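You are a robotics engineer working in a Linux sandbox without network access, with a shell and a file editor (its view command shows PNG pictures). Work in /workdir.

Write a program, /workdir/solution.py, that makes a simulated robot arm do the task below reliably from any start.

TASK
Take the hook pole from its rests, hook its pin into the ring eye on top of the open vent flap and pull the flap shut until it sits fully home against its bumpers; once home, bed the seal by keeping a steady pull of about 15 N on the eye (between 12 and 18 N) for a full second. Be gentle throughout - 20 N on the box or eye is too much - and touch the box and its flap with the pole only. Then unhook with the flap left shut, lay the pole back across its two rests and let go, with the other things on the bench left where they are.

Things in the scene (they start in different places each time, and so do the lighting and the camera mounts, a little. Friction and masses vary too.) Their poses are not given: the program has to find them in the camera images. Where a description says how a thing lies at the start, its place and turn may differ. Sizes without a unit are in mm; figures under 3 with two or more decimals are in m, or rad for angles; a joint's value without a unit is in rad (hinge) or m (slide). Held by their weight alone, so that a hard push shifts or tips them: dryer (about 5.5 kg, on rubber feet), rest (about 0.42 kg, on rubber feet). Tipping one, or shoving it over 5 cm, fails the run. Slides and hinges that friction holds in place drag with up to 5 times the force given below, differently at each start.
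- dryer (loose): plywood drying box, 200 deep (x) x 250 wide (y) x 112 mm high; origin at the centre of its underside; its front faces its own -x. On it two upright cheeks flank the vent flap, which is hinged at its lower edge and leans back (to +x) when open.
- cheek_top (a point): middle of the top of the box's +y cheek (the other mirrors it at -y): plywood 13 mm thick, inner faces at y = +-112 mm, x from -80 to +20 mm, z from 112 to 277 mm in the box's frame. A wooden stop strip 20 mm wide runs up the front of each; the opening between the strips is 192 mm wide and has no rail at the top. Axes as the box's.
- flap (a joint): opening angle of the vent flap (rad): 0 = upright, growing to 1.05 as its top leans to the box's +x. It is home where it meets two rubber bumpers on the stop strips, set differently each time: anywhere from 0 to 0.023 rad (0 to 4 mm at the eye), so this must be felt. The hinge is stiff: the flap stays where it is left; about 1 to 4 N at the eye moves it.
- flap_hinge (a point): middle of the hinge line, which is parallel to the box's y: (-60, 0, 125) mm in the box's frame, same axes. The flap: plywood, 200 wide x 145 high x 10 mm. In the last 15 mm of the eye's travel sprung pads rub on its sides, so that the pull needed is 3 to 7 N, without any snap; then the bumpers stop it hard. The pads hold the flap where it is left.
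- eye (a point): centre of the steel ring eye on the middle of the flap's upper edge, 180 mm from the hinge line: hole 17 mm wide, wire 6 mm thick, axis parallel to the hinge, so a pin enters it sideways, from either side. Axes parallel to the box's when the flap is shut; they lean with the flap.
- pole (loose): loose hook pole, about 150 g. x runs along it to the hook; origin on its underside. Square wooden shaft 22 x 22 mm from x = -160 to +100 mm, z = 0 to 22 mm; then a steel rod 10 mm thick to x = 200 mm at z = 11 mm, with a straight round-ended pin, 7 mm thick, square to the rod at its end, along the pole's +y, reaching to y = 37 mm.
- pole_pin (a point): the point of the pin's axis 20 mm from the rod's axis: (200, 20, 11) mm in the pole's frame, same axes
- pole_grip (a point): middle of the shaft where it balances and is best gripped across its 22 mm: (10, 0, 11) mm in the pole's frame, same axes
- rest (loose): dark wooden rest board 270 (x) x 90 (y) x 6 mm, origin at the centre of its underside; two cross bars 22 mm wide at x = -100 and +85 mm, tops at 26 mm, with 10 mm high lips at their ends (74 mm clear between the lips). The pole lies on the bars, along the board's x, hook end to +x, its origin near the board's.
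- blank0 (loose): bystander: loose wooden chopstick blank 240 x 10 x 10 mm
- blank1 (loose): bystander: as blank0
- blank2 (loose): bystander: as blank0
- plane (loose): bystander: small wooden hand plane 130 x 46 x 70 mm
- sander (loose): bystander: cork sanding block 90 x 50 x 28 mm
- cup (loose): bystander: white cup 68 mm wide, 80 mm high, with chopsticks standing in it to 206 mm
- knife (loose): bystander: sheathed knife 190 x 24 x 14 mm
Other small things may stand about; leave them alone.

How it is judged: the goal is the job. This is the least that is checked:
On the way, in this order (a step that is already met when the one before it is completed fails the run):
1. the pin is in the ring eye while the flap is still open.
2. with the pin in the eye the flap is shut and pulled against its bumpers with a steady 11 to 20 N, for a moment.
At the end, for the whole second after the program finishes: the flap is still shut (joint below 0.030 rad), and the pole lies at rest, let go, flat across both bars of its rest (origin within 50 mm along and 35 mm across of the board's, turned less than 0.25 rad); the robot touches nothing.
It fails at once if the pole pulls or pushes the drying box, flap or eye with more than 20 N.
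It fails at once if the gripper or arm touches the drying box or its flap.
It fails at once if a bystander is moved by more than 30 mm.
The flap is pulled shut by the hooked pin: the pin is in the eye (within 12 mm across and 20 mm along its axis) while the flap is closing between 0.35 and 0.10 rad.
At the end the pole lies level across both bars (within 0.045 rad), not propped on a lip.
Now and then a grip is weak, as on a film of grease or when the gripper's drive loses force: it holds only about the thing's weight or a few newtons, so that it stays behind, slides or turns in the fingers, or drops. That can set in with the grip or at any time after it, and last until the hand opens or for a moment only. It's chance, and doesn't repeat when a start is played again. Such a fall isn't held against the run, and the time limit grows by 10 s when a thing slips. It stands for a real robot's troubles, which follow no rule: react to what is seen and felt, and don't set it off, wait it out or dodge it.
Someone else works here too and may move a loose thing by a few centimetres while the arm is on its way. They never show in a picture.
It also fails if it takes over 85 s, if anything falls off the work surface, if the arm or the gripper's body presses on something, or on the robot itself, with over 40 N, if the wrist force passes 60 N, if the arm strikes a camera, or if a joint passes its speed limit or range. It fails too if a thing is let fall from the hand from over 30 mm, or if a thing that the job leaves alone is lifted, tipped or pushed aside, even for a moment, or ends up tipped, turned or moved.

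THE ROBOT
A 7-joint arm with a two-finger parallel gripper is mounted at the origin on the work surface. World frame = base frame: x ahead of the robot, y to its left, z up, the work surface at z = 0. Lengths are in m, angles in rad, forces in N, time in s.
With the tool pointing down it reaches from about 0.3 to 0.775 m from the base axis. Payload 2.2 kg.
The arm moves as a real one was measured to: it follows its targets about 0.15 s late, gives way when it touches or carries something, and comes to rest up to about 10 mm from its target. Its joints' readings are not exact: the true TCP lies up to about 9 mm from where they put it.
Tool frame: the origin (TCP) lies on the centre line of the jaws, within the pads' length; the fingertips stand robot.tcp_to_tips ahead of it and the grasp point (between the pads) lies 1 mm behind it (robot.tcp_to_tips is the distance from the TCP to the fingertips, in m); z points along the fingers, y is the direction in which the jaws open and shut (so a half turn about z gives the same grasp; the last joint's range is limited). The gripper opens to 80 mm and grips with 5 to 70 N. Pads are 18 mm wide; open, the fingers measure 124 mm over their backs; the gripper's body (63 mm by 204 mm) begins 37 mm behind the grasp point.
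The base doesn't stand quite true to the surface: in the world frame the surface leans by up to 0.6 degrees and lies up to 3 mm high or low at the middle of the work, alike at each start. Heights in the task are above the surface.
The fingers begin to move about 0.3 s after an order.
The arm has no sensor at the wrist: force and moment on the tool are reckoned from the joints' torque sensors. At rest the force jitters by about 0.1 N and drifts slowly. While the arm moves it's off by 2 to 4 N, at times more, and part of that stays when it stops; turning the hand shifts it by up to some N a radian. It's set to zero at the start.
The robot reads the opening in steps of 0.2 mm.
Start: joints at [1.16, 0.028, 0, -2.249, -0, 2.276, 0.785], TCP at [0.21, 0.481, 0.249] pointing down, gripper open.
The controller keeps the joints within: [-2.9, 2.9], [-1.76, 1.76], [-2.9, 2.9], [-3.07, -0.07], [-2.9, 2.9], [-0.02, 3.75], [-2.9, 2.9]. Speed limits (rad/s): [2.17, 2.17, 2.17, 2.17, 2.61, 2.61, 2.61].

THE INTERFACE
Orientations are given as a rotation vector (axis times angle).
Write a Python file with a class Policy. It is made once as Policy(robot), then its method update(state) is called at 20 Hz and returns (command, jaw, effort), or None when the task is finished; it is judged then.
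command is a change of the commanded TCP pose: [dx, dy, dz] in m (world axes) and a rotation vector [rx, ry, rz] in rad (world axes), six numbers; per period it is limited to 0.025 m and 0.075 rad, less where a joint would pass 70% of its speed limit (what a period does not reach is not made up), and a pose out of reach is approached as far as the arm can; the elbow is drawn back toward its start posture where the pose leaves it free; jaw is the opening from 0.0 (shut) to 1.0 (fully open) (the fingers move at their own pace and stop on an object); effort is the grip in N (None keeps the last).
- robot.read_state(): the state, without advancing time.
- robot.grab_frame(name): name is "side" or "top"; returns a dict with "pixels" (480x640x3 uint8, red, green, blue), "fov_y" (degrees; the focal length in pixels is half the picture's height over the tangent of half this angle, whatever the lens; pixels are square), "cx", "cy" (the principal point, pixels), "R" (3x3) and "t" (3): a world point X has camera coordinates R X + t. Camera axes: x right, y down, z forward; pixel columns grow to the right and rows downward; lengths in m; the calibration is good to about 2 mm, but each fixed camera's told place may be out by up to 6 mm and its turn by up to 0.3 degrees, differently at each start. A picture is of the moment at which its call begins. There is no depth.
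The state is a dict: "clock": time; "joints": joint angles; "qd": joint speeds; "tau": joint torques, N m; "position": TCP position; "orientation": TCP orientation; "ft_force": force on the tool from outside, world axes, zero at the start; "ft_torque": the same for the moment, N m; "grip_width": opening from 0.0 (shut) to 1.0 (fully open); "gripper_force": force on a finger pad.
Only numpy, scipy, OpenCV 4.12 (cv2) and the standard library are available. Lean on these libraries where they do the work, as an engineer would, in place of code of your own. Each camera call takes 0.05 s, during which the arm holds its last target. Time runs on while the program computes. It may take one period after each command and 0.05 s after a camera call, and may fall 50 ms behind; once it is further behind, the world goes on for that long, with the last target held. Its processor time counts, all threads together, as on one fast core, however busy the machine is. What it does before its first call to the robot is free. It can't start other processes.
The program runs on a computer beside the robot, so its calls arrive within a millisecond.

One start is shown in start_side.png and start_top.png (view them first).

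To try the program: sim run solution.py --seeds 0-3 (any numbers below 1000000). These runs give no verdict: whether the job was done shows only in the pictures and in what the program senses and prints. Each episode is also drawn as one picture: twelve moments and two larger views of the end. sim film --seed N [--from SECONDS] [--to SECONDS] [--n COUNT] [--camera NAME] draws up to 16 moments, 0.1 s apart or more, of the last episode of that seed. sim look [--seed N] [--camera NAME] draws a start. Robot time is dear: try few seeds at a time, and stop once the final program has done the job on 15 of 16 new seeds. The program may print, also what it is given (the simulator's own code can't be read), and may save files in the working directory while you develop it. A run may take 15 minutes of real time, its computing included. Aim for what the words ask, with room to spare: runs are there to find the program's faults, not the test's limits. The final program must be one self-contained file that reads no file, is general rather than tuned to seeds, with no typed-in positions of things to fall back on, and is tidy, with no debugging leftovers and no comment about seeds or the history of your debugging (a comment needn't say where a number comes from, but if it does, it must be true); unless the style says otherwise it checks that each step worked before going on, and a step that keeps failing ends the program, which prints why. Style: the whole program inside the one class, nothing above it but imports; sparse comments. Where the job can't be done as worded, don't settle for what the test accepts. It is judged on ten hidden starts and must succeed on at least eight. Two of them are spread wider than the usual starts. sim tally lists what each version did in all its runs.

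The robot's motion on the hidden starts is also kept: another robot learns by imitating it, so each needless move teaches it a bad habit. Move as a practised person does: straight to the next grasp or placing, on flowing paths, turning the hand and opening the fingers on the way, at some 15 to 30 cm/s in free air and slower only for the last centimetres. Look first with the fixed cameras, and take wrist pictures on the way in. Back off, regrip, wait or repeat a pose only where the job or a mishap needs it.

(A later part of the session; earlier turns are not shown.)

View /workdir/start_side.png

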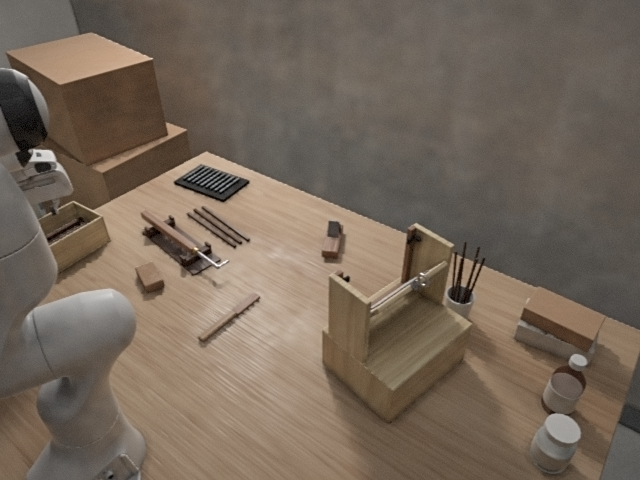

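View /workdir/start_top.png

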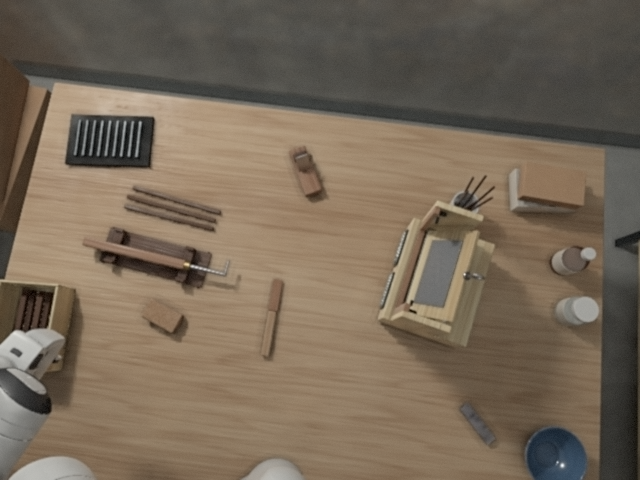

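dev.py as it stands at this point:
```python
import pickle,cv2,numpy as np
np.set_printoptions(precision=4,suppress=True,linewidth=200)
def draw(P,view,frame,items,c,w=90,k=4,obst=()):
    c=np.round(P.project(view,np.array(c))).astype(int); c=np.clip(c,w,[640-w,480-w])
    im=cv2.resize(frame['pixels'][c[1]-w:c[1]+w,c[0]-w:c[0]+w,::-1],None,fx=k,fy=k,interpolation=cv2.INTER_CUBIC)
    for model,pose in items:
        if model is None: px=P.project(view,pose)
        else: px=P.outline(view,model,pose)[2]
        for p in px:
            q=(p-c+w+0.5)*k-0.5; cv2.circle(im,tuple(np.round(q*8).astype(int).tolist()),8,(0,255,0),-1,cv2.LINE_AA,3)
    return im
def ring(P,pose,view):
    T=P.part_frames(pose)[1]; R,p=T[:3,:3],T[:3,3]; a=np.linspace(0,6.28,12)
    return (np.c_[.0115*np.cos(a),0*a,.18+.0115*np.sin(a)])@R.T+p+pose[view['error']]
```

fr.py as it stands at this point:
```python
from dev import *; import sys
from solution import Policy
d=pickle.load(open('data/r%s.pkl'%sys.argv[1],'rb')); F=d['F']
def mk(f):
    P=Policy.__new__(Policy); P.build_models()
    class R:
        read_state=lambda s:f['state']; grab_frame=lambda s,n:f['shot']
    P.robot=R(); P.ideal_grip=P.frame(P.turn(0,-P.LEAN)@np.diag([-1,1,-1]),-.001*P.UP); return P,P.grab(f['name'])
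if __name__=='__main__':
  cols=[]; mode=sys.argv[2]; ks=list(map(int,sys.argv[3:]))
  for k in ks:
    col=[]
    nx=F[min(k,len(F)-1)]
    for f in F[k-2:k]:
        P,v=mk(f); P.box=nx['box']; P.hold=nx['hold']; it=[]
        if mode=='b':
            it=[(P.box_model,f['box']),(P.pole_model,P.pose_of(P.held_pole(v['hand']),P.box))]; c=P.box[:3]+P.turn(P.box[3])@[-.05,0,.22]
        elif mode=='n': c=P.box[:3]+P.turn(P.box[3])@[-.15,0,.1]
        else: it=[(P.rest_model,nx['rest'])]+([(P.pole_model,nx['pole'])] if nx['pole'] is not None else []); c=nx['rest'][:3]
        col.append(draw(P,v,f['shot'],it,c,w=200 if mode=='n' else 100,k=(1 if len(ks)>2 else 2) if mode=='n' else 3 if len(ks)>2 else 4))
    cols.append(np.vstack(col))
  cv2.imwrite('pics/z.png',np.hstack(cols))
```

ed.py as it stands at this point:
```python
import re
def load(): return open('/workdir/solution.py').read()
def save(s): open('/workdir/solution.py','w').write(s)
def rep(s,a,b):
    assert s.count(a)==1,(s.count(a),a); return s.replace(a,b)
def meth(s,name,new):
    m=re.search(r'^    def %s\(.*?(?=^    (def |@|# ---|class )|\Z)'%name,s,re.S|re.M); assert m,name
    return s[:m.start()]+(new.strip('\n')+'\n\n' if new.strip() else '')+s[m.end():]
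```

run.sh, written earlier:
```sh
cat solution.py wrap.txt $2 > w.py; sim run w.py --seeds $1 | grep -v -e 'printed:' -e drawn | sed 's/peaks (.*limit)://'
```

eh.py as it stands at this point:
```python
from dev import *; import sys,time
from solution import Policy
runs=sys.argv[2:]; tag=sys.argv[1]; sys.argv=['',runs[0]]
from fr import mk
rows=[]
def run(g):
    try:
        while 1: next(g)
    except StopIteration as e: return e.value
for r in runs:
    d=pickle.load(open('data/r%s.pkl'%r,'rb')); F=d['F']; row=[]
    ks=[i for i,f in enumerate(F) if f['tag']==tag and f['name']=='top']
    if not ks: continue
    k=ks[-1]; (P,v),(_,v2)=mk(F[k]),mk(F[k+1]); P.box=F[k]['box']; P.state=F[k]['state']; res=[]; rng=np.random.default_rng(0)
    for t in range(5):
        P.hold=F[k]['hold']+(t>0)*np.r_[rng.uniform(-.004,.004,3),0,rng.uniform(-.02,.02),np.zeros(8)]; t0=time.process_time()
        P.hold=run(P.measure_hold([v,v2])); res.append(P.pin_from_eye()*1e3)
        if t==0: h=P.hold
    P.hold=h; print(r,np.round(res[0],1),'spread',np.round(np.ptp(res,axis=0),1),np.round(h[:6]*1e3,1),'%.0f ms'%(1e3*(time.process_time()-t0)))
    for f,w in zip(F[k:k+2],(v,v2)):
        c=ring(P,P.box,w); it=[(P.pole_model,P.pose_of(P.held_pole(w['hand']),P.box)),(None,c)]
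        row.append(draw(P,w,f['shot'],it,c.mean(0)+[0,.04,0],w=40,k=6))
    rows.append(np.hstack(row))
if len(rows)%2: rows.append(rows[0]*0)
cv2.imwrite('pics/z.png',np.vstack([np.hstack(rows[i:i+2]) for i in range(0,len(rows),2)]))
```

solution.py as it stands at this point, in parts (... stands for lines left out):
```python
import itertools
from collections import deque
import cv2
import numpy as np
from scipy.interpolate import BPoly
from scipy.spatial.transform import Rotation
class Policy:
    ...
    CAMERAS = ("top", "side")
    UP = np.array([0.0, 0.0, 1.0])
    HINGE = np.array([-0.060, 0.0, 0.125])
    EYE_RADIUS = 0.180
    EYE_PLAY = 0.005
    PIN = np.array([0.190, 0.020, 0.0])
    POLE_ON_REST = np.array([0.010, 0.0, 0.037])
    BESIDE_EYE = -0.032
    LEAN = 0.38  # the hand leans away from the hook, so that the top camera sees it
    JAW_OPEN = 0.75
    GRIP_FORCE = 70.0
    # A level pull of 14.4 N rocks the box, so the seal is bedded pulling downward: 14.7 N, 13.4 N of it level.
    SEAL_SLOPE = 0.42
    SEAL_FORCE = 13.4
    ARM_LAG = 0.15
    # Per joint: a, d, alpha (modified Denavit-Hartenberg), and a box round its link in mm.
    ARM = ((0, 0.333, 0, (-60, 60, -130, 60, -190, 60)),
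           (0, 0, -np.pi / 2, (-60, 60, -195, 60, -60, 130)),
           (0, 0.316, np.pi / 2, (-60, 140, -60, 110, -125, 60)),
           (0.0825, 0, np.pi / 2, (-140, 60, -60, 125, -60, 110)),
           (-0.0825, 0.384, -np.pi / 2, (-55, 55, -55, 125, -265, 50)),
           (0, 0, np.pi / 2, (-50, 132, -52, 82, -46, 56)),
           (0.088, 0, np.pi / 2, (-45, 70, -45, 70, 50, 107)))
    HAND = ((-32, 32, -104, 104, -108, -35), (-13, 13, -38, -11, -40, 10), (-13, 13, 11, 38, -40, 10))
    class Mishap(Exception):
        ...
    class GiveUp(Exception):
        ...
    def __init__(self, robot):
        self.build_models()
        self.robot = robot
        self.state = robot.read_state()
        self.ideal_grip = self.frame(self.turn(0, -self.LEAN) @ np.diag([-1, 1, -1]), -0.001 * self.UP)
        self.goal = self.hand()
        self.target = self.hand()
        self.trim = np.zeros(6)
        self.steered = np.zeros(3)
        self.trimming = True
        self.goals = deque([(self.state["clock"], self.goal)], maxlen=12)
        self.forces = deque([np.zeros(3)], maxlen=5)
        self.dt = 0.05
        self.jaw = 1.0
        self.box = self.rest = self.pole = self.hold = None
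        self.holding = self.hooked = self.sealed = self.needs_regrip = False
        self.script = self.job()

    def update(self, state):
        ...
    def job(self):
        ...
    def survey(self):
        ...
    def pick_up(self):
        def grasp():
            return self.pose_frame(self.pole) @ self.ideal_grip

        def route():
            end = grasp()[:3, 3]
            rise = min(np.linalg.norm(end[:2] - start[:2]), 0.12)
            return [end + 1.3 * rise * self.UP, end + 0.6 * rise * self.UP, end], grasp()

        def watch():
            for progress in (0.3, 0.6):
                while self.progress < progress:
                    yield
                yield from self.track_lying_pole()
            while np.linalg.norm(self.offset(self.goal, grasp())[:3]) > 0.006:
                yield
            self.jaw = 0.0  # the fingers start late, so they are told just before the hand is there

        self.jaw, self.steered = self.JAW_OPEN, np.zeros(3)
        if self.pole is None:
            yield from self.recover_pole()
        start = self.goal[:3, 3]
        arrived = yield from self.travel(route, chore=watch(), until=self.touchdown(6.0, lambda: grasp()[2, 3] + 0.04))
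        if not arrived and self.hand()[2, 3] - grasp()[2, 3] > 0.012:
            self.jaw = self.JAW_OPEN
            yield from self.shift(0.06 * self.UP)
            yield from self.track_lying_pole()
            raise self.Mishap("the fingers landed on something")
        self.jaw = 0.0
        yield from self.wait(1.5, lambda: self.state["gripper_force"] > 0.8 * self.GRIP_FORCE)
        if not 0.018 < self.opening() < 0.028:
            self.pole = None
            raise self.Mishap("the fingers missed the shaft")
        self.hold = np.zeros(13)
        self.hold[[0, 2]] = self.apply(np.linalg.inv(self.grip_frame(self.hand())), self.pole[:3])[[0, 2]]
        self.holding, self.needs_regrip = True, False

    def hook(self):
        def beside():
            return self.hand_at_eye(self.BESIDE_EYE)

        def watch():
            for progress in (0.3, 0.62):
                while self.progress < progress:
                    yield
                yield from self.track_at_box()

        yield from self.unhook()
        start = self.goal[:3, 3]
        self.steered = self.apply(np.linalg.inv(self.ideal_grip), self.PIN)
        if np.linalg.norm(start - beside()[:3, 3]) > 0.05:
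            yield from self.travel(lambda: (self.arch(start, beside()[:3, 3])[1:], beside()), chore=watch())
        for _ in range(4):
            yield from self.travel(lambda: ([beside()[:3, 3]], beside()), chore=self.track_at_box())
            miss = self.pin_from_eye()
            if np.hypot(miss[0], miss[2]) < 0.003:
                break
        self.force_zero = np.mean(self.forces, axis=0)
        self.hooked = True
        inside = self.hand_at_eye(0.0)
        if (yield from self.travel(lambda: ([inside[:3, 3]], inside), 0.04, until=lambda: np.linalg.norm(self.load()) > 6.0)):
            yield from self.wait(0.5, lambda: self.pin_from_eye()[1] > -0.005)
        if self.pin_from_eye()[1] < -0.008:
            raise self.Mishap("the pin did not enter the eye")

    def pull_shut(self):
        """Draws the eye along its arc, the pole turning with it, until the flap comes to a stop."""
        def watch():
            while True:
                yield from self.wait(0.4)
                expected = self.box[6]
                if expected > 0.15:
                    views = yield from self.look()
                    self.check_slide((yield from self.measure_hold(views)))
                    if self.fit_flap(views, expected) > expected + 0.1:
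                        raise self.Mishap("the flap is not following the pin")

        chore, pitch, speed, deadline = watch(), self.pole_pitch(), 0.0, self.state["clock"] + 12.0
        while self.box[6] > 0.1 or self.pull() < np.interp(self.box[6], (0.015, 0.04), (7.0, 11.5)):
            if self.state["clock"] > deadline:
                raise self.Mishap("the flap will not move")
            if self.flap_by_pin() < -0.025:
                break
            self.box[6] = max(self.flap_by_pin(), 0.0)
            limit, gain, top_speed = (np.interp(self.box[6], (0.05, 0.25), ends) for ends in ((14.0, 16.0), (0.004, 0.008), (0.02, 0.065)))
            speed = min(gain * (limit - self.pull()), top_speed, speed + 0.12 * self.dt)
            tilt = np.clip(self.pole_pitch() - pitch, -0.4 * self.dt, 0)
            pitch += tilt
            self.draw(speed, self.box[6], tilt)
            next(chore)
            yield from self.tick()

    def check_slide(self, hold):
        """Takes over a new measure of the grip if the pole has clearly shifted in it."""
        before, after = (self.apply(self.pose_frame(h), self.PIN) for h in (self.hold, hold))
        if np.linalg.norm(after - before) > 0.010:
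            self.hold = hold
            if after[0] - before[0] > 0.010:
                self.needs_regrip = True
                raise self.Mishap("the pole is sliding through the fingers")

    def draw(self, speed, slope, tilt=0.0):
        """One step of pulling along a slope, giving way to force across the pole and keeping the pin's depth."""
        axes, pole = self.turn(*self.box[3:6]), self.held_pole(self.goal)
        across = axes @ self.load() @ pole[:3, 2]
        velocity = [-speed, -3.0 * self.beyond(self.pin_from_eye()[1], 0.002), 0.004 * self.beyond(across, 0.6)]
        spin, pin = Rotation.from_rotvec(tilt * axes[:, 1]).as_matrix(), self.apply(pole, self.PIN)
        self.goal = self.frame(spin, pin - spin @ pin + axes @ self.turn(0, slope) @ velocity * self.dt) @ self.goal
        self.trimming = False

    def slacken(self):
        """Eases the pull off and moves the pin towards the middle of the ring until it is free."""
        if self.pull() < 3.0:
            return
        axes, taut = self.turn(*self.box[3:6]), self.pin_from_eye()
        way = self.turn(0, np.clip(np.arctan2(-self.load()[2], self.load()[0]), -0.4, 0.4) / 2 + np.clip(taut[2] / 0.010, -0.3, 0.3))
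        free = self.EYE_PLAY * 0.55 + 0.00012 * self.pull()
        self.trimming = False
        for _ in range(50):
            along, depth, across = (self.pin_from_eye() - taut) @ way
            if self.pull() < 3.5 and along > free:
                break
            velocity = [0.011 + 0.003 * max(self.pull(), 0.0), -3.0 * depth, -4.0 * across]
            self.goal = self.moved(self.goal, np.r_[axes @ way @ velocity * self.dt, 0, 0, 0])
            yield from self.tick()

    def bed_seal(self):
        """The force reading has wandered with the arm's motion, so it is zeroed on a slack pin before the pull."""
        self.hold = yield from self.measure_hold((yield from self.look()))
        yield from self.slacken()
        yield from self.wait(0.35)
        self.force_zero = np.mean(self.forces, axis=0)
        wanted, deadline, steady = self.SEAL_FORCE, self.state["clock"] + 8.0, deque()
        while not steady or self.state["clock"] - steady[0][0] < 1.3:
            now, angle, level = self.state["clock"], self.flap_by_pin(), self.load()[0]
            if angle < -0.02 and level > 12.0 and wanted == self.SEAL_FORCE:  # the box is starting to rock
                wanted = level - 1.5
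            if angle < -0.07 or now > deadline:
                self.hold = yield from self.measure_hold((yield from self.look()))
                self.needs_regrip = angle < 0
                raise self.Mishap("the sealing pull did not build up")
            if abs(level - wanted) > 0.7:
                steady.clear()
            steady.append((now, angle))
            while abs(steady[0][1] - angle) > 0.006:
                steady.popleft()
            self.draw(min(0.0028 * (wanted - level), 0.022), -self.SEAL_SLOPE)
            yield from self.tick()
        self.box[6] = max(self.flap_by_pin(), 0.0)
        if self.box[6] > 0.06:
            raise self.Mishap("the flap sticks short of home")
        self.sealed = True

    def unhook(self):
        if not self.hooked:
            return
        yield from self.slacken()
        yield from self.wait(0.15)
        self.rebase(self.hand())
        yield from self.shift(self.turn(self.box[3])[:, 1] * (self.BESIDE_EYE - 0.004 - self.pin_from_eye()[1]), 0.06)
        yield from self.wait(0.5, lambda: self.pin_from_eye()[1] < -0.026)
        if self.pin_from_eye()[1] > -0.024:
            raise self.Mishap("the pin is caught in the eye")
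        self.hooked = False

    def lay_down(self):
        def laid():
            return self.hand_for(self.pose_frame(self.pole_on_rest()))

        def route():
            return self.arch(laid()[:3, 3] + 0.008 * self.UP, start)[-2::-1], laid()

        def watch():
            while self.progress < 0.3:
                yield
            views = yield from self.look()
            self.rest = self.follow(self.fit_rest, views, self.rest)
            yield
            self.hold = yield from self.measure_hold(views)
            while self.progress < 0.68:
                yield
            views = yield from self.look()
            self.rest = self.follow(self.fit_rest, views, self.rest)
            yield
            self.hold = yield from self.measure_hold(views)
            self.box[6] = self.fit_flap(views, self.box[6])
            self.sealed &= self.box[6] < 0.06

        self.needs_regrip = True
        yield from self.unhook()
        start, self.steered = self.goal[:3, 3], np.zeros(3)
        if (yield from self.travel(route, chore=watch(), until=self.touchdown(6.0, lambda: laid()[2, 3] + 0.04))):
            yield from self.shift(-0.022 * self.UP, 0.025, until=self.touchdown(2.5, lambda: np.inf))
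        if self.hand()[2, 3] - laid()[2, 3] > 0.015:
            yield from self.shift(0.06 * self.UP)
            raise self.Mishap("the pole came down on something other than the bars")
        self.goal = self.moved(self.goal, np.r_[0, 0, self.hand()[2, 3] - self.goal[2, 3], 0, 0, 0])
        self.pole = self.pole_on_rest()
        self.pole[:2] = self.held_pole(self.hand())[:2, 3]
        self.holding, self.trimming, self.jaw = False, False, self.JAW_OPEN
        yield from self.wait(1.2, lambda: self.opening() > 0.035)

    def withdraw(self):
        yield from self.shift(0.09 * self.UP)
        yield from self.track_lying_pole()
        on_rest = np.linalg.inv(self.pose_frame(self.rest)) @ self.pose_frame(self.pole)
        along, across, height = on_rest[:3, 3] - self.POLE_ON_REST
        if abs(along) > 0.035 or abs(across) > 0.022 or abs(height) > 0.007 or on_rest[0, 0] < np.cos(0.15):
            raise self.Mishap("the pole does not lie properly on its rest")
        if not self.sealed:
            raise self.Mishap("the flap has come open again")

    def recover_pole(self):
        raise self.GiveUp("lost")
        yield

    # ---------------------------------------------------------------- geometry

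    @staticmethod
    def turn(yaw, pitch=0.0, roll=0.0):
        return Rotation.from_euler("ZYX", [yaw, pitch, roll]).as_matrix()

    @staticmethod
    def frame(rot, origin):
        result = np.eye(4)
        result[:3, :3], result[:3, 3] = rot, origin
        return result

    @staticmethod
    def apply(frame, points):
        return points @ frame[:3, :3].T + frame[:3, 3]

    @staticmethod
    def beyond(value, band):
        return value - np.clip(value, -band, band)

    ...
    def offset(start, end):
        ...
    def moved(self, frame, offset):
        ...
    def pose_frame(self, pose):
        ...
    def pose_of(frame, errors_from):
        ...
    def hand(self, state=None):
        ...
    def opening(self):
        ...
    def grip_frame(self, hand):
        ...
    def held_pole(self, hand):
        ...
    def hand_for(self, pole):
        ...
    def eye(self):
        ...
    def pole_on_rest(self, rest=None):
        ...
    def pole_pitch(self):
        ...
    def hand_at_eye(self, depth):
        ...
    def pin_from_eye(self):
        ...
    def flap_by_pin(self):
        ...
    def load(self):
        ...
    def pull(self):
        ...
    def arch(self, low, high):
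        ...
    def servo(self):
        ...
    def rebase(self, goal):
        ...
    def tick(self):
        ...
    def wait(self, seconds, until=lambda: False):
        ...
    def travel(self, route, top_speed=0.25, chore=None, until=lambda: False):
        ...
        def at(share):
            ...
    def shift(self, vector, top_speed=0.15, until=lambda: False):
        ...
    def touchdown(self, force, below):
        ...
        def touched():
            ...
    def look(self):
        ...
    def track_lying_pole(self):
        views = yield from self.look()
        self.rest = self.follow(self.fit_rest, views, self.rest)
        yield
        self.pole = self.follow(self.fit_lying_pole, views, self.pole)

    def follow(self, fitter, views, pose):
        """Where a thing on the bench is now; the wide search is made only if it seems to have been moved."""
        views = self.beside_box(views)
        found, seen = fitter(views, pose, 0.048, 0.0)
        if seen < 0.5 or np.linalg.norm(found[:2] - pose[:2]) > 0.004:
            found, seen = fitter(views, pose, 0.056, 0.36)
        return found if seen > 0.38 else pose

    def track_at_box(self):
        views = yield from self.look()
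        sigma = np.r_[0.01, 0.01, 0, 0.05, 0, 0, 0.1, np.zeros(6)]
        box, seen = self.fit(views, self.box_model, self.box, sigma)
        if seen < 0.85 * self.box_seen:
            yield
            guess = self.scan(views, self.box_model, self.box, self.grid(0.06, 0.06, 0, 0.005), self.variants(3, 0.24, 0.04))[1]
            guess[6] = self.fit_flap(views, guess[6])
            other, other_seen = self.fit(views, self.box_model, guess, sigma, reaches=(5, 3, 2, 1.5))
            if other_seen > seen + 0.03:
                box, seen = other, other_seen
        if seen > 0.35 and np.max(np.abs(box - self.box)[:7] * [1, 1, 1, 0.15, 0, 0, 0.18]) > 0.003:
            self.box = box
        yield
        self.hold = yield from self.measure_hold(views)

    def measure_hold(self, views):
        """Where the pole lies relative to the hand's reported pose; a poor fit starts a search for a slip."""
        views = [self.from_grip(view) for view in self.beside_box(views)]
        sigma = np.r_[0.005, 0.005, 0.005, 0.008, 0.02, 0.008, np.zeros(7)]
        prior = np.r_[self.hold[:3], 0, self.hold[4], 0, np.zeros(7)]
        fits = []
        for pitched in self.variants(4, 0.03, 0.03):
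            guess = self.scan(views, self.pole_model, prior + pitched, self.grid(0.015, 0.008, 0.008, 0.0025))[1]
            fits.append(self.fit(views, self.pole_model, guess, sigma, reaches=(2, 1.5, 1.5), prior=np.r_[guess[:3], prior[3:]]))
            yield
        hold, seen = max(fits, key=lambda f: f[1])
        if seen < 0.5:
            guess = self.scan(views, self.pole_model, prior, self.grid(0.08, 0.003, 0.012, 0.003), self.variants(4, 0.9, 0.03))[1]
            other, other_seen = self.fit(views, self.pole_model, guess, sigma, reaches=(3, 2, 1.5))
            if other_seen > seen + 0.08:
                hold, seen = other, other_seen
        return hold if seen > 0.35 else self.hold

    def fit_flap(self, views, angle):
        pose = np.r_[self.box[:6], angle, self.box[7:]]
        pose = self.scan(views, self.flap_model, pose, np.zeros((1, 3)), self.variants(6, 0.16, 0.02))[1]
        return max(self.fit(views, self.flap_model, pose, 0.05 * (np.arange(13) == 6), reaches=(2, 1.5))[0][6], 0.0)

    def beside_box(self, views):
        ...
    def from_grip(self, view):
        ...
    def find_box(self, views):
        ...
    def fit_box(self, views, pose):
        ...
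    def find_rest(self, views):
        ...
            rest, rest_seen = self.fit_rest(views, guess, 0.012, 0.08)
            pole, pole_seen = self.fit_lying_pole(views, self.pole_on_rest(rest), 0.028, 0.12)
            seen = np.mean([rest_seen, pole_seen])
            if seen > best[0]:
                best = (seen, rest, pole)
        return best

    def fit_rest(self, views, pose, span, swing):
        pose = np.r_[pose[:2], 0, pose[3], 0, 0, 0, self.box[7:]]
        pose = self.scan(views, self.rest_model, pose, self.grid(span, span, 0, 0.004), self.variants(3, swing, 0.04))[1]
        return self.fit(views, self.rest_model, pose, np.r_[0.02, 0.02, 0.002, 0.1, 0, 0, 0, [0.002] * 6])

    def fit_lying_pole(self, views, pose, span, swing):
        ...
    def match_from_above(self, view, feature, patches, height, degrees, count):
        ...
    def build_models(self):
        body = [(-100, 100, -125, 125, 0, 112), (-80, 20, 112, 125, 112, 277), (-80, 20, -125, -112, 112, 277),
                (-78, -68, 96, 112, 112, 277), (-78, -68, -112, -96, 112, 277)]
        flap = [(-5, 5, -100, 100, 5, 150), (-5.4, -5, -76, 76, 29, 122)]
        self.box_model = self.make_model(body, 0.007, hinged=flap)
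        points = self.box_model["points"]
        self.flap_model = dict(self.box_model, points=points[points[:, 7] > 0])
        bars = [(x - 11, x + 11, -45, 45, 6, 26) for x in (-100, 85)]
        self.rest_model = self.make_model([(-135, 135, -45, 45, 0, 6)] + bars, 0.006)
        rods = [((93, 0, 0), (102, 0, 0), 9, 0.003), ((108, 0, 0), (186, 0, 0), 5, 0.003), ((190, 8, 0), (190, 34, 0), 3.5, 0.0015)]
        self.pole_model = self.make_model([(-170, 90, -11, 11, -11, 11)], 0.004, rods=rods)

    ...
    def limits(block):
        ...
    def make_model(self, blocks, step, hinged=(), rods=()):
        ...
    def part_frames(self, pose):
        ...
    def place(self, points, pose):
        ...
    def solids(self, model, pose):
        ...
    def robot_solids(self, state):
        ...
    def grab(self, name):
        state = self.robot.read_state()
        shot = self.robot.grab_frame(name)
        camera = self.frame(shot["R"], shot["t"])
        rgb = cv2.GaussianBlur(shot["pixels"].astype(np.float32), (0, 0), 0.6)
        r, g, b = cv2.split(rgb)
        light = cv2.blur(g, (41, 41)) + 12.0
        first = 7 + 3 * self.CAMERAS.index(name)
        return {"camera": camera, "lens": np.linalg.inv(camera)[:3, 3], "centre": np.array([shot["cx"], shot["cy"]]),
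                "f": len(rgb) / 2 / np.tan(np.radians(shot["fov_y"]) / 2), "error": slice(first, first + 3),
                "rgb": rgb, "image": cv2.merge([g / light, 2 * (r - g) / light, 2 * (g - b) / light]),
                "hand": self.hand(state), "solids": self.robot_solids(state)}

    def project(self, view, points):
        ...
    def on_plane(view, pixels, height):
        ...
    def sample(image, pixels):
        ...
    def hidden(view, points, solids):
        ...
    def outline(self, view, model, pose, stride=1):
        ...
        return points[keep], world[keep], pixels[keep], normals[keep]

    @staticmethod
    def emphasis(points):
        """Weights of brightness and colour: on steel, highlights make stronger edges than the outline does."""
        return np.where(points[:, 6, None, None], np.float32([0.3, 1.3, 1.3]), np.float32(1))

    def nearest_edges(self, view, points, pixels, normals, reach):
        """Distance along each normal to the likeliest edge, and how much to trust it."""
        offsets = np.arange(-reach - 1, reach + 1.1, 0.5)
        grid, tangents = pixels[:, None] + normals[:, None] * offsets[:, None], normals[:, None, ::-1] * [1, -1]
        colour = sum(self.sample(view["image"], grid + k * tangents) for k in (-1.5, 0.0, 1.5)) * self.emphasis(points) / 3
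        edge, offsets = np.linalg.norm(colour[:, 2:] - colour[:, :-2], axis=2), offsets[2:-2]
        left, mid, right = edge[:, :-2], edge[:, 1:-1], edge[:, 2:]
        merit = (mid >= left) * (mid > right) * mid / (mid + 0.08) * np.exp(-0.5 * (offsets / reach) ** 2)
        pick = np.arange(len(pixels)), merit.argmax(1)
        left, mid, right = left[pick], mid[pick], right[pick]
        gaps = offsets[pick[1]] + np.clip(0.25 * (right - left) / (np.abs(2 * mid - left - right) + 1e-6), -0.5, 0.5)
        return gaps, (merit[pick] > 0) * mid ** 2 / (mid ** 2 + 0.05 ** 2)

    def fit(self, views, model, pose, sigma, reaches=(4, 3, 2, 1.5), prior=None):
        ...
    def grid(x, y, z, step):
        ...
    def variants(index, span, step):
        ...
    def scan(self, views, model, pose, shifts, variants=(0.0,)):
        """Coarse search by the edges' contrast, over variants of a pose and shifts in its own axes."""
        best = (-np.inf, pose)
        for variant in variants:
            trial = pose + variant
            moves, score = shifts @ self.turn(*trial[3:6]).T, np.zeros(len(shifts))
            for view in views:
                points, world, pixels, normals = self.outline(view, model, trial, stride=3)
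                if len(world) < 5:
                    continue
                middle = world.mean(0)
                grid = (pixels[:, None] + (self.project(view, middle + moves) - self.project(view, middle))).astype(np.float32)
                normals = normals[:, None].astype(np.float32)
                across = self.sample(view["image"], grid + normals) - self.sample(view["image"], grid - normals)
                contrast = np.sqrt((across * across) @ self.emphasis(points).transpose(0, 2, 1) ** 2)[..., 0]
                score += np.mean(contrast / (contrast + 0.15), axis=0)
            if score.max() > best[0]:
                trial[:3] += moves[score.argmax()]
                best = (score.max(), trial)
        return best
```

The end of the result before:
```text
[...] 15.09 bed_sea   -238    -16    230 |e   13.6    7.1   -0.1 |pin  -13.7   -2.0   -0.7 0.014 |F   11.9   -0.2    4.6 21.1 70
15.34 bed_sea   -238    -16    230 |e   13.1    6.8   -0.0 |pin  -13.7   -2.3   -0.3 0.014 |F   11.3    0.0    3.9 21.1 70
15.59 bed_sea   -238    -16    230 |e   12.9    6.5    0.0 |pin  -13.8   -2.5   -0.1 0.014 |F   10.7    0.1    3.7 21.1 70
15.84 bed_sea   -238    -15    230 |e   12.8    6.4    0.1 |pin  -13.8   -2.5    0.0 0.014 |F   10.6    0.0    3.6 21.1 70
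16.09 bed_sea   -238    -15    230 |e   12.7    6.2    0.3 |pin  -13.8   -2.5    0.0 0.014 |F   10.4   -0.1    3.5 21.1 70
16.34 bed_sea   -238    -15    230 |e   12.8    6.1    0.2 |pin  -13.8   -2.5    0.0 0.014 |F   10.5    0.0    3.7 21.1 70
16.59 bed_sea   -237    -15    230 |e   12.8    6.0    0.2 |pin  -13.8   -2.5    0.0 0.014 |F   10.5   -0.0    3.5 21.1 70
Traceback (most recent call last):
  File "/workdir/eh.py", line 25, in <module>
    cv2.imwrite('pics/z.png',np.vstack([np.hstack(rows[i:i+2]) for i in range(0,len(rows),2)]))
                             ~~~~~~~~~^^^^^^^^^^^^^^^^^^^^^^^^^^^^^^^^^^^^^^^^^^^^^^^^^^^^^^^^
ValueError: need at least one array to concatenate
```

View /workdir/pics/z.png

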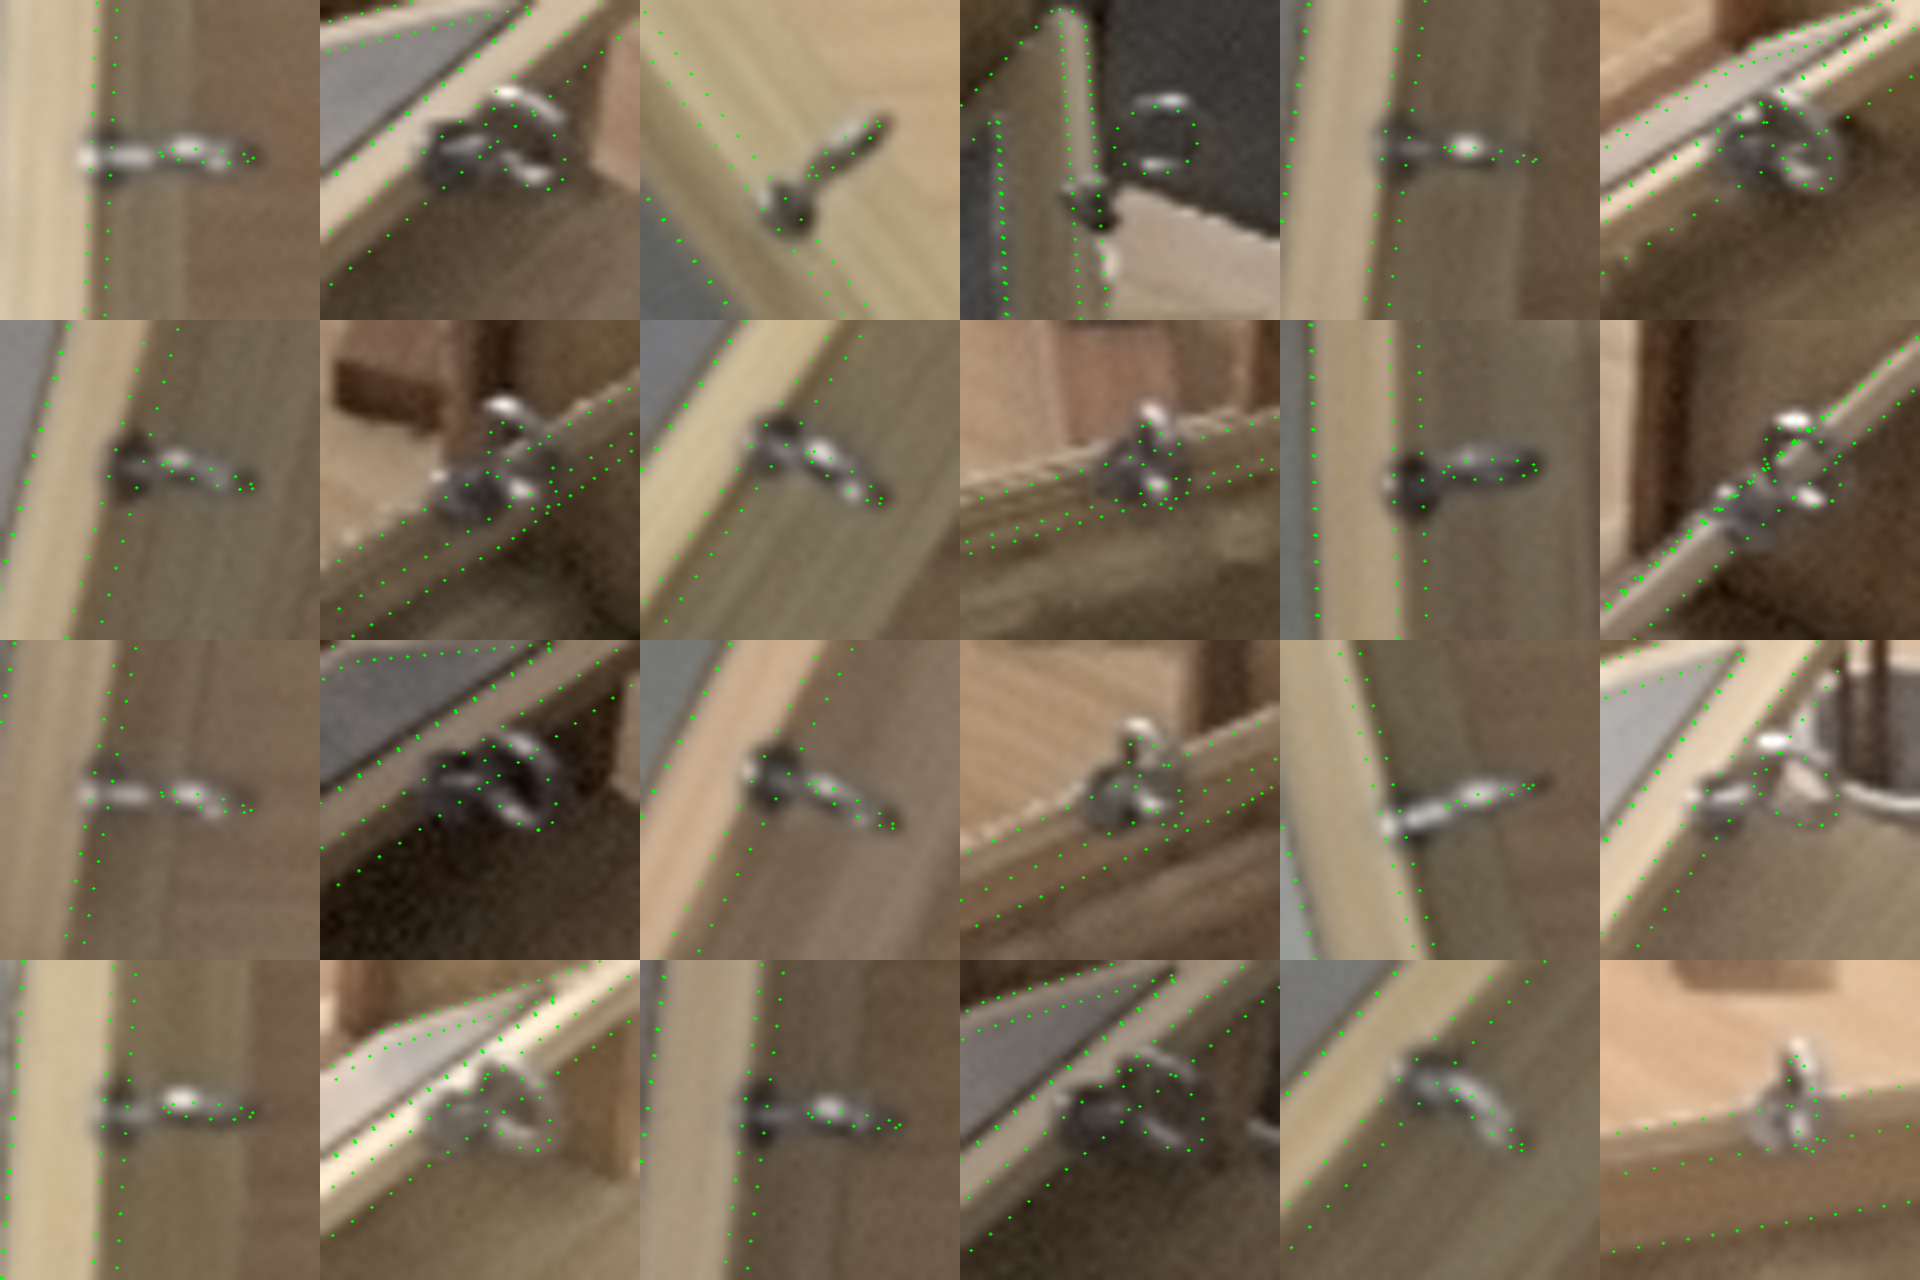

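```bash
cd /workdir; export OMP_NUM_THREADS=1 OPENBLAS_NUM_THREADS=1; cat > eh.py <<'E'
from dev import *; import sys,time,glob
runs=sys.argv[1:] or '98988 4910 8602 54464 85412 105740 18822 33315 87517 79297 19332 48345'.split(); sys.argv=['',runs[0]]
from fr import mk
def run(g):
    try:
        while 1: next(g)
    except StopIteration as e: return e.value
A=[]
for r in runs:
    d=pickle.load(open('data/r%s.pkl'%r,'rb')); F=d['F']; out='%7s'%r
    t1=[l['clock'] for l in d['L'] if l['tag']=='pull_shut'][0]; t2=[l['clock'] for l in d['L'] if l['tag']=='bed_seal'][0]
    tops=[i for i,f in enumerate(F) if f['name']=='top']; a=[]
    for k in ([i for i in tops if F[i]['state']['clock']<t1][-1],[i for i in tops if F[i]['state']['clock']>t2-.01][0]):
        (P,v),(_,v2)=mk(F[k]),mk(F[k+1]); P.box=F[k]['box']; P.state=F[k]['state']; res=[]; rng=np.random.default_rng(0)
        if P.box[6]<.1: P.box[6]=F[-1]['box'][6]
        for t in range(8):
            P.hold=F[k]['hold']+(t>0)*np.r_[rng.uniform(-.004,.004,3),0,rng.uniform(-.02,.02),np.zeros(8)]
            P.hold=run(P.measure_hold([v,v2])); res.append(P.pin_from_eye()*1e3)
            if t==0: h=P.hold
        f=lambda x:' '.join('%5.1f'%y for y in x)
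        out+=' | '+f(np.median(res,0))+' sp'+f(np.ptp(res,axis=0))+' h'+f(h[:3]*1e3); a+=list(np.std(res,0))
    print(out); A.append(a)
print(np.mean(A,0))
E
python3 eh.py; cp solution.py s_old.py; python3 - <<'E'
from ed import *
s=load()
a=s.index("    @staticmethod\n    def emphasis"); b=s.index("    def nearest_edges(")
s=s[:a]+'''    @staticmethod
    def contrast(points, change):
        """Strength of an edge. Steel has misleading highlights, so there a step from grey to colour counts most."""
        side = np.sign(points[:, 6:7]).astype(np.float32)
        light, red, yellow = np.moveaxis(change, -1, 0)
        steel = 0.09 * light * light + 1.5 * np.maximum(side * (red + yellow), 0) ** 2
        return np.sqrt(np.where(side, steel, light * light + red * red + yellow * yellow))

'''+s[b:]
s=rep(s," * self.emphasis(points) / 3"," / 3")
s=rep(s,"np.linalg.norm(colour[:, 2:] - colour[:, :-2], axis=2)","self.contrast(points, colour[:, 2:] - colour[:, :-2])")
s=rep(s,"np.sqrt((across * across) @ self.emphasis(points).transpose(0, 2, 1) ** 2)[..., 0]","self.contrast(points, across)")
s=rep(s,"((93, 0, 0), (102, 0, 0), 9, 0.003), ","")
s=rep(s,"2 * (r - g) / light, 2 * (g - b) / light","2 * (r - g) / (g + 20), 2 * (g - b) / (g + 20)")
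save(s)
E
python3 eh.py
```

```text
  98988 |   2.3 -35.5   5.4 sp  0.4   1.0   4.1 h -2.0  -5.9  -1.4 |  -5.3   2.6   2.4 sp  2.6   0.6   1.4 h -9.6  -4.4  -4.8
   4910 |  -0.4 -34.4   2.2 sp  0.1   0.2   0.4 h -2.1  -1.3   0.3 |  -4.8  -3.2   2.2 sp  7.5   0.5   5.2 h -5.3  -0.5   2.2
   8602 |   2.3 -31.9   3.4 sp  0.1   0.3   0.6 h -2.4   1.2   0.5 |  -5.5  -2.9   4.6 sp  0.4   0.2   0.8 h -6.0   0.8   1.3
  54464 |  -0.2 -30.5   1.1 sp  1.9   0.9   2.7 h -8.2  -2.1   0.2 |  -4.0  -1.8   4.5 sp  0.2   0.1   1.1 h -8.8  -2.1   3.2
  85412 |  -0.7 -33.6   0.5 sp  0.5   0.1   0.7 h -4.1  -3.3   3.4 |  -1.6  -3.8   1.9 sp 11.8   0.4   5.8 h  3.3  -5.3   3.9
 105740 |  -2.7 -33.1  -1.2 sp  0.5   0.5   1.8 h -2.5  -6.2  -0.5 |  -5.7  -0.3  -1.1 sp  0.1   0.6   1.5 h -4.8  -6.2  -1.7
  18822 |  -2.4 -35.8  -0.4 sp  0.4   0.1   0.8 h -0.7  -1.1   7.2 |  -5.4  -4.4  -0.3 sp  0.8   0.5   9.1 h -2.9  -3.9   1.1
  33315 |   3.0 -34.1   0.9 sp  0.5   0.2   0.8 h  2.4   0.2  -3.2 |  -7.0  -5.7   1.3 sp  0.1   0.4   0.8 h -2.8  -0.1   2.8
  87517 |   0.3 -35.4   0.6 sp  0.1   0.3   0.8 h  0.3  -1.2  -0.7 |  -4.2  -6.7   2.3 sp  0.1   0.2   1.5 h -0.9  -3.4   3.1
  79297 |   1.8 -31.7  -2.8 sp  0.6   0.2   0.8 h  2.6  -4.7  -3.5 |  -5.4  -2.2   6.7 sp  0.2   2.3   5.5 h  1.4  -5.7  -1.5
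  19332 |   1.6 -33.1   4.4 sp  0.3   0.4   1.3 h  2.2  -3.7   0.9 |  -9.0  -2.6  -1.8 sp  6.7   0.4   4.2 h -7.1  -3.5   0.9
  48345 |  -1.3 -33.0  -4.6 sp  0.3   0.7   2.0 h  0.5   0.4  -2.1 |  -6.0  -5.1   1.4 sp  6.7   0.2   5.7 h -8.0  -0.4   3.0
[0.1694 0.1378 0.4615 1.2067 0.1717 1.2905]
  98988 |   0.9 -36.0   5.7 sp  0.3   0.8   1.0 h -3.9  -6.0  -1.0 |  -6.3  -0.5   6.1 sp  0.8   0.3   2.4 h -9.4  -7.2  -3.1
   4910 |  -0.3 -35.1   2.2 sp  0.0   0.5   0.5 h -2.1  -1.9   0.2 |  -4.5  -2.2   2.7 sp 12.8   1.2  10.2 h-19.6   0.3   1.4
   8602 |   0.8 -32.2   0.8 sp  0.2   0.9   0.5 h -3.1   1.1  -1.2 | -11.8  -4.1  -5.1 sp  6.8   0.4   6.1 h-15.6   0.8   1.7
  54464 |  -1.2 -30.7   1.1 sp  0.2   0.3   0.9 h -8.4  -1.9  -0.0 |  -4.3  -1.9   4.2 sp  0.5   2.4   4.3 h -9.3  -2.5   2.0
  85412 |  -1.0 -34.5  -0.3 sp  0.2   1.7   0.9 h -4.3  -3.2   3.2 | -12.9  -3.9  -5.9 sp  7.9   1.1  10.5 h -4.4  -6.1   5.2
 105740 |  -2.3 -34.3  -0.1 sp  0.2   2.5   4.7 h -2.3  -7.6   2.2 |  -6.7  -1.8   0.7 sp  0.2   0.8   7.4 h -6.6  -7.3  -0.2
  18822 |  -3.3 -35.3   0.4 sp  0.1   0.4   0.6 h -1.8  -0.8   7.2 |  -5.9  -4.9   4.3 sp  5.9   0.2   7.4 h -1.8  -4.0   1.7
  33315 |   1.1 -33.9  -1.6 sp  0.1   0.5   0.4 h  1.4   0.6  -6.0 |  -7.3  -4.8   2.5 sp  0.1   1.3   4.0 h -2.7   0.6   2.8
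  87517 |  -1.1 -34.6  -1.7 sp  0.2   0.5   0.7 h -0.4  -0.9  -1.7 |  -8.7  -6.9  -1.7 sp  0.7   0.3   1.1 h -6.6  -3.4   2.8
  79297 |   1.4 -33.6  -1.6 sp  0.2   1.2   0.5 h  2.0  -5.0  -4.1 |  -6.4  -2.4   7.6 sp  0.5   2.0   8.3 h  1.0  -6.4  -1.4
  19332 |   1.5 -32.4   4.8 sp  0.5   0.2   0.9 h  2.1  -3.3   1.0 |  -4.9  -1.2   1.0 sp  0.2   0.2   0.9 h  0.7  -2.4   0.9
  48345 |  -1.4 -33.4  -4.0 sp  0.1   0.2   0.7 h  0.2   0.0  -1.7 |  -6.1  -3.8   2.0 sp  0.2   1.0   2.6 h -0.8   0.6   1.9
[0.0634 0.2795 0.3428 1.0672 0.2862 1.7367]
```

```bash
cd /workdir; cp s_old.py solution.py; python3 - <<'E'
from ed import *
s=load()
s=rep(s,"""14.7 N, 13.4 N of it level.
    SEAL_SLOPE = 0.42
    SEAL_FORCE = 13.4
""","""15 N, 13.6 N of it level.
    SEAL_SLOPE = 0.44
    SEAL_FORCE = 13.6
    RETRY_AIMS = ((0, 0), (0, 0), (0.005, 0), (-0.005, 0), (0, 0.005), (0, -0.005))
""")
s=rep(s,"        self.script = self.job()","        self.misses = 0\n        self.script = self.job()")
s=rep(s,"        self.target = self.hand()\n","        self.target = self.hand()\n        self.lookout = self.hand()\n")
s=meth(s,'hook','''
    def hook(self):
        def at_depth(depth):
            x, z = self.RETRY_AIMS[self.misses % len(self.RETRY_AIMS)]
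            rot = self.turn(0, self.pole_pitch())
            return self.hand_for(self.pose_frame(self.box) @ self.frame(rot, self.eye() + [x, depth, z] - rot @ self.PIN))

        def beside():
            return at_depth(self.BESIDE_EYE)

        def watch():
            for progress, span in ((0.3, 0.015), (0.65, 0.010)):
                while self.progress < progress:
                    yield
                yield from self.track_at_box(span)

        yield from self.unhook()
        start = self.goal[:3, 3]
        self.steered = self.apply(np.linalg.inv(self.ideal_grip), self.PIN)
        if np.linalg.norm(start - beside()[:3, 3]) > 0.03:
            yield from self.travel(lambda: (self.arch(start, beside()[:3, 3])[1:], beside()), chore=watch())
        for _ in range(4):
            yield from self.travel(lambda: ([beside()[:3, 3]], beside()), chore=self.track_at_box(0.0075))
            miss = (self.apply(self.hand(), self.steered) - self.apply(beside(), self.steered)) @ self.turn(self.box[3])
            if np.hypot(miss[0], miss[2]) < 0.003:
                break
        self.force_zero, self.hooked, inside = np.mean(self.forces, axis=0), True, at_depth(0.0)
        if (yield from self.travel(lambda: ([inside[:3, 3]], inside), 0.04, until=lambda: np.linalg.norm(self.load()) > 6.0)):
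            yield from self.wait(0.5, lambda: self.pin_from_eye()[1] > -0.005)
        if self.pin_from_eye()[1] < -0.008:
            self.misses += 1
            raise self.Mishap("the pin did not enter the eye")
''')
s=meth(s,'hand_at_eye','')
s=meth(s,'pull_shut','''
    def pull_shut(self):
        """Draws the eye along its arc, the pole turning with it, until the flap comes to a stop."""
        def watch():
            while True:
                yield from self.wait(0.6)
                expected = self.box[6]
                if expected > 0.12:
                    views = yield from self.look()
                    yield abs(self.fit_flap(views, expected) - expected) > 0.1

        chore, pitch, speed, deadline = watch(), self.pole_pitch(), 0.0, self.state["clock"] + 12.0
        while self.box[6] > 0.1 or self.pull() < np.interp(self.box[6], (0.015, 0.04), (7.5, 11.5)):
            if self.state["clock"] > deadline:
                raise self.Mishap("the flap will not move")
            if self.flap_by_pin() < -0.025:
                return
            self.box[6] = max(self.flap_by_pin(), 0.0)
            limit, gain, top_speed = (np.interp(self.box[6], (0.05, 0.25), ends) for ends in ((14.0, 16.0), (0.004, 0.008), (0.02, 0.065)))
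            speed = min(gain * (limit - self.pull()), top_speed, speed + 0.12 * self.dt)
            tilt = np.clip(self.pole_pitch() - pitch, -0.4 * self.dt, 0)
            pitch += tilt
            self.draw(speed, self.box[6], tilt)
            if next(chore):
                yield from self.lost_contact()
            yield from self.tick()

    def lost_contact(self):
        """Hand and flap have parted ways: either the pole has moved in the fingers or the pin is not in the eye."""
        yield from self.wait(0.3)
        views = yield from self.look()
        before = self.apply(self.pose_frame(self.hold), self.PIN)
        self.box[6] = self.fit_flap(views, self.box[6])
        self.hold = yield from self.measure_hold(views, 0.06)
        if np.linalg.norm(self.apply(self.pose_frame(self.hold), self.PIN) - before) > 0.012:
            self.needs_regrip = True
            raise self.Mishap("the pole has slid in the fingers")
        self.misses += 1
        raise self.Mishap("the flap is not following the pin")
''')
s=meth(s,'check_slide','')
s=rep(s,"0.004 * self.beyond(across, 0.6)]","0.004 * self.beyond(across, 0.3)]")
s=rep(s,"if self.pull() < 3.5 and along > free:","if along > free and self.pull() < 8.0:")
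s=meth(s,'bed_seal','''
    def bed_seal(self):
        """The force reading has wandered with the arm's motion, so it is zeroed on a slack pin before the pull."""
        self.hold = yield from self.measure_hold((yield from self.look()), 0.0025)
        yield from self.slacken()
        yield from self.wait(0.35)
        self.force_zero = np.mean(self.forces, axis=0)
        wanted, seat, deadline, steady = self.SEAL_FORCE, None, self.state["clock"] + 9.0, deque()
        while not steady or self.state["clock"] - steady[0][0] < 1.3:
            now, angle, level = self.state["clock"], self.flap_by_pin(), self.load()[0]
            if angle < -0.08 or now > deadline:
                yield from self.lost_contact()
            if level < 11.5 or seat is None:
                seat = angle
            elif angle < min(seat - 0.011, 0.01):  # moving on though home and pulled hard: the box is starting to rock
                wanted, seat = max(min(wanted, level) - 0.7, 12.0), angle
            if abs(level - wanted) > 0.6:
                steady.clear()
            steady.append((now, angle))
            while abs(steady[0][1] - angle) > 0.006:
                steady.popleft()
            self.draw(min(0.003 * (wanted - level), 0.025), -self.SEAL_SLOPE)
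            yield from self.tick()
        self.box[6] = self.fit_flap((yield from self.look()), 0.0)
        if self.box[6] > 0.045:
            raise self.Mishap("the flap sticks short of home")
        self.sealed = True
''')
s=meth(s,'lay_down','''
    def lay_down(self):
        def laid():
            return self.hand_for(self.pose_frame(self.pole_on_rest()))

        def route():
            return self.arch(laid()[:3, 3] + 0.008 * self.UP, start)[-2::-1], laid()

        def watch():
            for progress in (0.3, 0.65):
                while self.progress < progress:
                    yield
                views = yield from self.look()
                self.rest = self.follow(self.fit_rest, views, self.rest)
                yield
                self.hold = yield from self.measure_hold(views, 0.015)

        self.needs_regrip = True
        yield from self.unhook()
        start, self.steered = self.goal[:3, 3], np.zeros(3)
        if (yield from self.travel(route, chore=watch(), until=self.touchdown(6.0, lambda: laid()[2, 3] + 0.04))):
            yield from self.shift(-0.022 * self.UP, 0.025, until=self.touchdown(2.5, lambda: np.inf))
        if self.hand()[2, 3] - laid()[2, 3] > 0.015:
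            yield from self.shift(0.06 * self.UP)
            raise self.Mishap("the pole came down on something other than the bars")
        self.goal = self.moved(self.goal, np.r_[0, 0, self.hand()[2, 3] - self.goal[2, 3], 0, 0, 0])
        self.pole = self.pole_on_rest()
        self.pole[:2] = self.held_pole(self.hand())[:2, 3]
        self.holding, self.trimming, self.jaw = False, False, self.JAW_OPEN
        yield from self.wait(1.2, lambda: self.opening() > 0.035)
''')
s=meth(s,'withdraw','''
    def withdraw(self):
        """Lifts the hand clear and checks the result."""
        yield from self.shift(0.08 * self.UP)
        views = yield from self.track_lying_pole()
        self.box[6] = self.fit_flap(views, self.box[6])
        self.sealed = self.box[6] < 0.045
        if not self.sealed:
            raise self.Mishap("the flap has come open again")
        if not self.lies_on_rest():
            raise self.Mishap("the pole does not lie properly on its rest")

    def lies_on_rest(self):
        lie = np.linalg.inv(self.pose_frame(self.pole_on_rest())) @ self.pose_frame(self.pole)
        return np.all(np.abs(lie[:3, 3]) < (0.035, 0.022, 0.006)) and lie[0, 0] > np.cos(0.15) and abs(lie[2, 0]) < 0.03
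''')
s=meth(s,'recover_pole','''
    def recover_pole(self):
        """Looks for a pole that has been dropped or left behind, moving the arm out of the way if it has to."""
        yield from self.wait(0.6)
        for out_of_the_way in (False, True):
            if out_of_the_way:
                above = self.goal[:3, 3] + 0.15 * self.UP
                yield from self.travel(lambda: ([above, self.lookout[:3, 3] + 0.05 * self.UP, self.lookout[:3, 3]], self.lookout))
            views = yield from self.look()
            self.box[6] = self.fit_flap(views, self.box[6])
            self.rest = self.follow(self.fit_rest, views, self.rest)
            pole, seen = self.find_pole(self.beside_box(views))
            if seen > (0.5 if out_of_the_way else 0.6):
                self.pole = pole
                return
        raise self.GiveUp("cannot find the pole")
''')
s=rep(s,"    def fit_rest(self",'''    def find_pole(self, views):
        """Looks on the rest first, then everywhere for a reddish shaft with a grey rod, at any height and slope."""
        best = self.fit_lying_pole(views, self.pole_on_rest(), 0.048, 0.3)
        if best[1] > 0.62:
            return best
        top = views[0]
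        red, green, _ = cv2.split(top["rgb"])
        patches = [(-170, 90, -9, 9, 1), (-170, 90, 14, 28, -0.5), (-170, 90, -28, -14, -0.5),
                   (110, 190, -5, 5, -0.5), (110, 190, 9, 21, 0.25), (110, 190, -21, -9, 0.25)]
        sigma, fits = np.r_[0.02, 0.02, 0.02, 0.1, 0.1, 0.1, np.zeros(7)], [best]
        for guess in self.match_from_above(top, np.clip(red / (green + 1), 1.0, 1.6), patches, 0.025, range(0, 360, 4), 3):
            ray = (top["lens"] - guess[:3]) / (top["lens"][2] - guess[2])
            leans = [np.r_[ray * (height - guess[2]), 0, pitch, np.zeros(8)] for height in np.arange(0.011, 0.15, 0.006)
                     for pitch in np.arange(-0.6, 0.61, 0.05) if height - 0.17 * abs(np.sin(pitch)) > 0.003]
            guess = self.scan(views, self.pole_model, guess, self.grid(0.02, 0.004, 0, 0.004), leans)[1]
            for roll in self.variants(5, np.pi, np.pi / 4)[1:]:
                trial = self.scan(views, self.pole_model, guess + roll, self.grid(0.012, 0.004, 0.004, 0.002), self.variants(3, 0.03, 0.03))[1]
                fits.append(self.fit(views, self.pole_model, trial, sigma))
        return max(fits, key=lambda f: f[1])

    def fit_rest(self''')
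s=rep(s,"""        self.pole = self.follow(self.fit_lying_pole, views, self.pole)
""","""        self.pole = self.follow(self.fit_lying_pole, views, self.pole)
        return views
""")
s=rep(s,"def track_at_box(self):","def track_at_box(self, span):")
s=rep(s,"self.hold = yield from self.measure_hold(views)\n\n    def measure_hold(self, views):","self.hold = yield from self.measure_hold(views, span)\n\n    def measure_hold(self, views, span):")
s=rep(s,"self.grid(0.015, 0.008, 0.008, 0.0025)","self.grid(span, 0.008, 0.008, 0.0025)")
s=rep(s,"if seen < 0.5:\n            guess","if seen < 0.45:\n            guess")
s=rep(s,"self.variants(6, 0.16, 0.02))[1]","[v for v in self.variants(6, 0.3, 0.02) if angle + v[6] > -0.03])[1]")
save(s)
E
cat > inj1.txt <<'E'
    def inject(s,r):
        if r is None: return r
        if not hasattr(s,'when'):
            k=int(abs(s.F[0]['shot']['t'][0])*1e6); s.when={53733:1.2,28913:2.2,8602:6.3,54464:4.0}.get(k,1.5); s.t0=None
        if s.holding and s.t0 is None: s.t0=s.state['clock']
        if s.t0 and 0<s.state['clock']-s.t0-s.when+.3<.25: return r[0],0.45,r[2]
        return r
    def tick(s):
        if s.holding and getattr(s,'t0',0) and 0<s.state['clock']-s.t0-s.when<1.0 and s.opening()>.012: s.needs_regrip=True
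        yield from _Base.tick(s)
E
bash run.sh 0-3 inj1.txt
```

```text
seed 0: stopped at 13.79 s: the arm or the gripper's body pressed on something with over 40 N (gripper body/arm wrist3 on table_c0) (13.79 s, 3.48 s of it while the program computed)
   {'wrist_N': 40.94, 'joint_speed': 0.69}
    5.0 s: the grip has gone weak
    5.5 s: the pole has slipped out of the hand
seed 1: stopped at 17.35 s: the arm or the gripper's body pressed on something with over 40 N (arm wrist2 on table_c0) (17.35 s, 3.48 s of it while the program computed)
   {'wrist_N': 16.69, 'joint_speed': 0.69}
    6.7 s: the pole has slipped out of the hand
seed 2: ran (18.81 s, 3.36 s of it while the program computed)
   {'wrist_N': 8.95, 'joint_speed': 0.36}
    10.8 s: the pole has slipped out of the hand
    Stopping: cannot find the pole
    log 8602
seed 3: stopped at 15.29 s: the force at the wrist passed 60 N (15.29 s, 2.28 s of it while the program computed)
   {'wrist_N': 60.55, 'joint_speed': 0.33}
    9.2 s: the pole has slipped out of the hand
4 run
```

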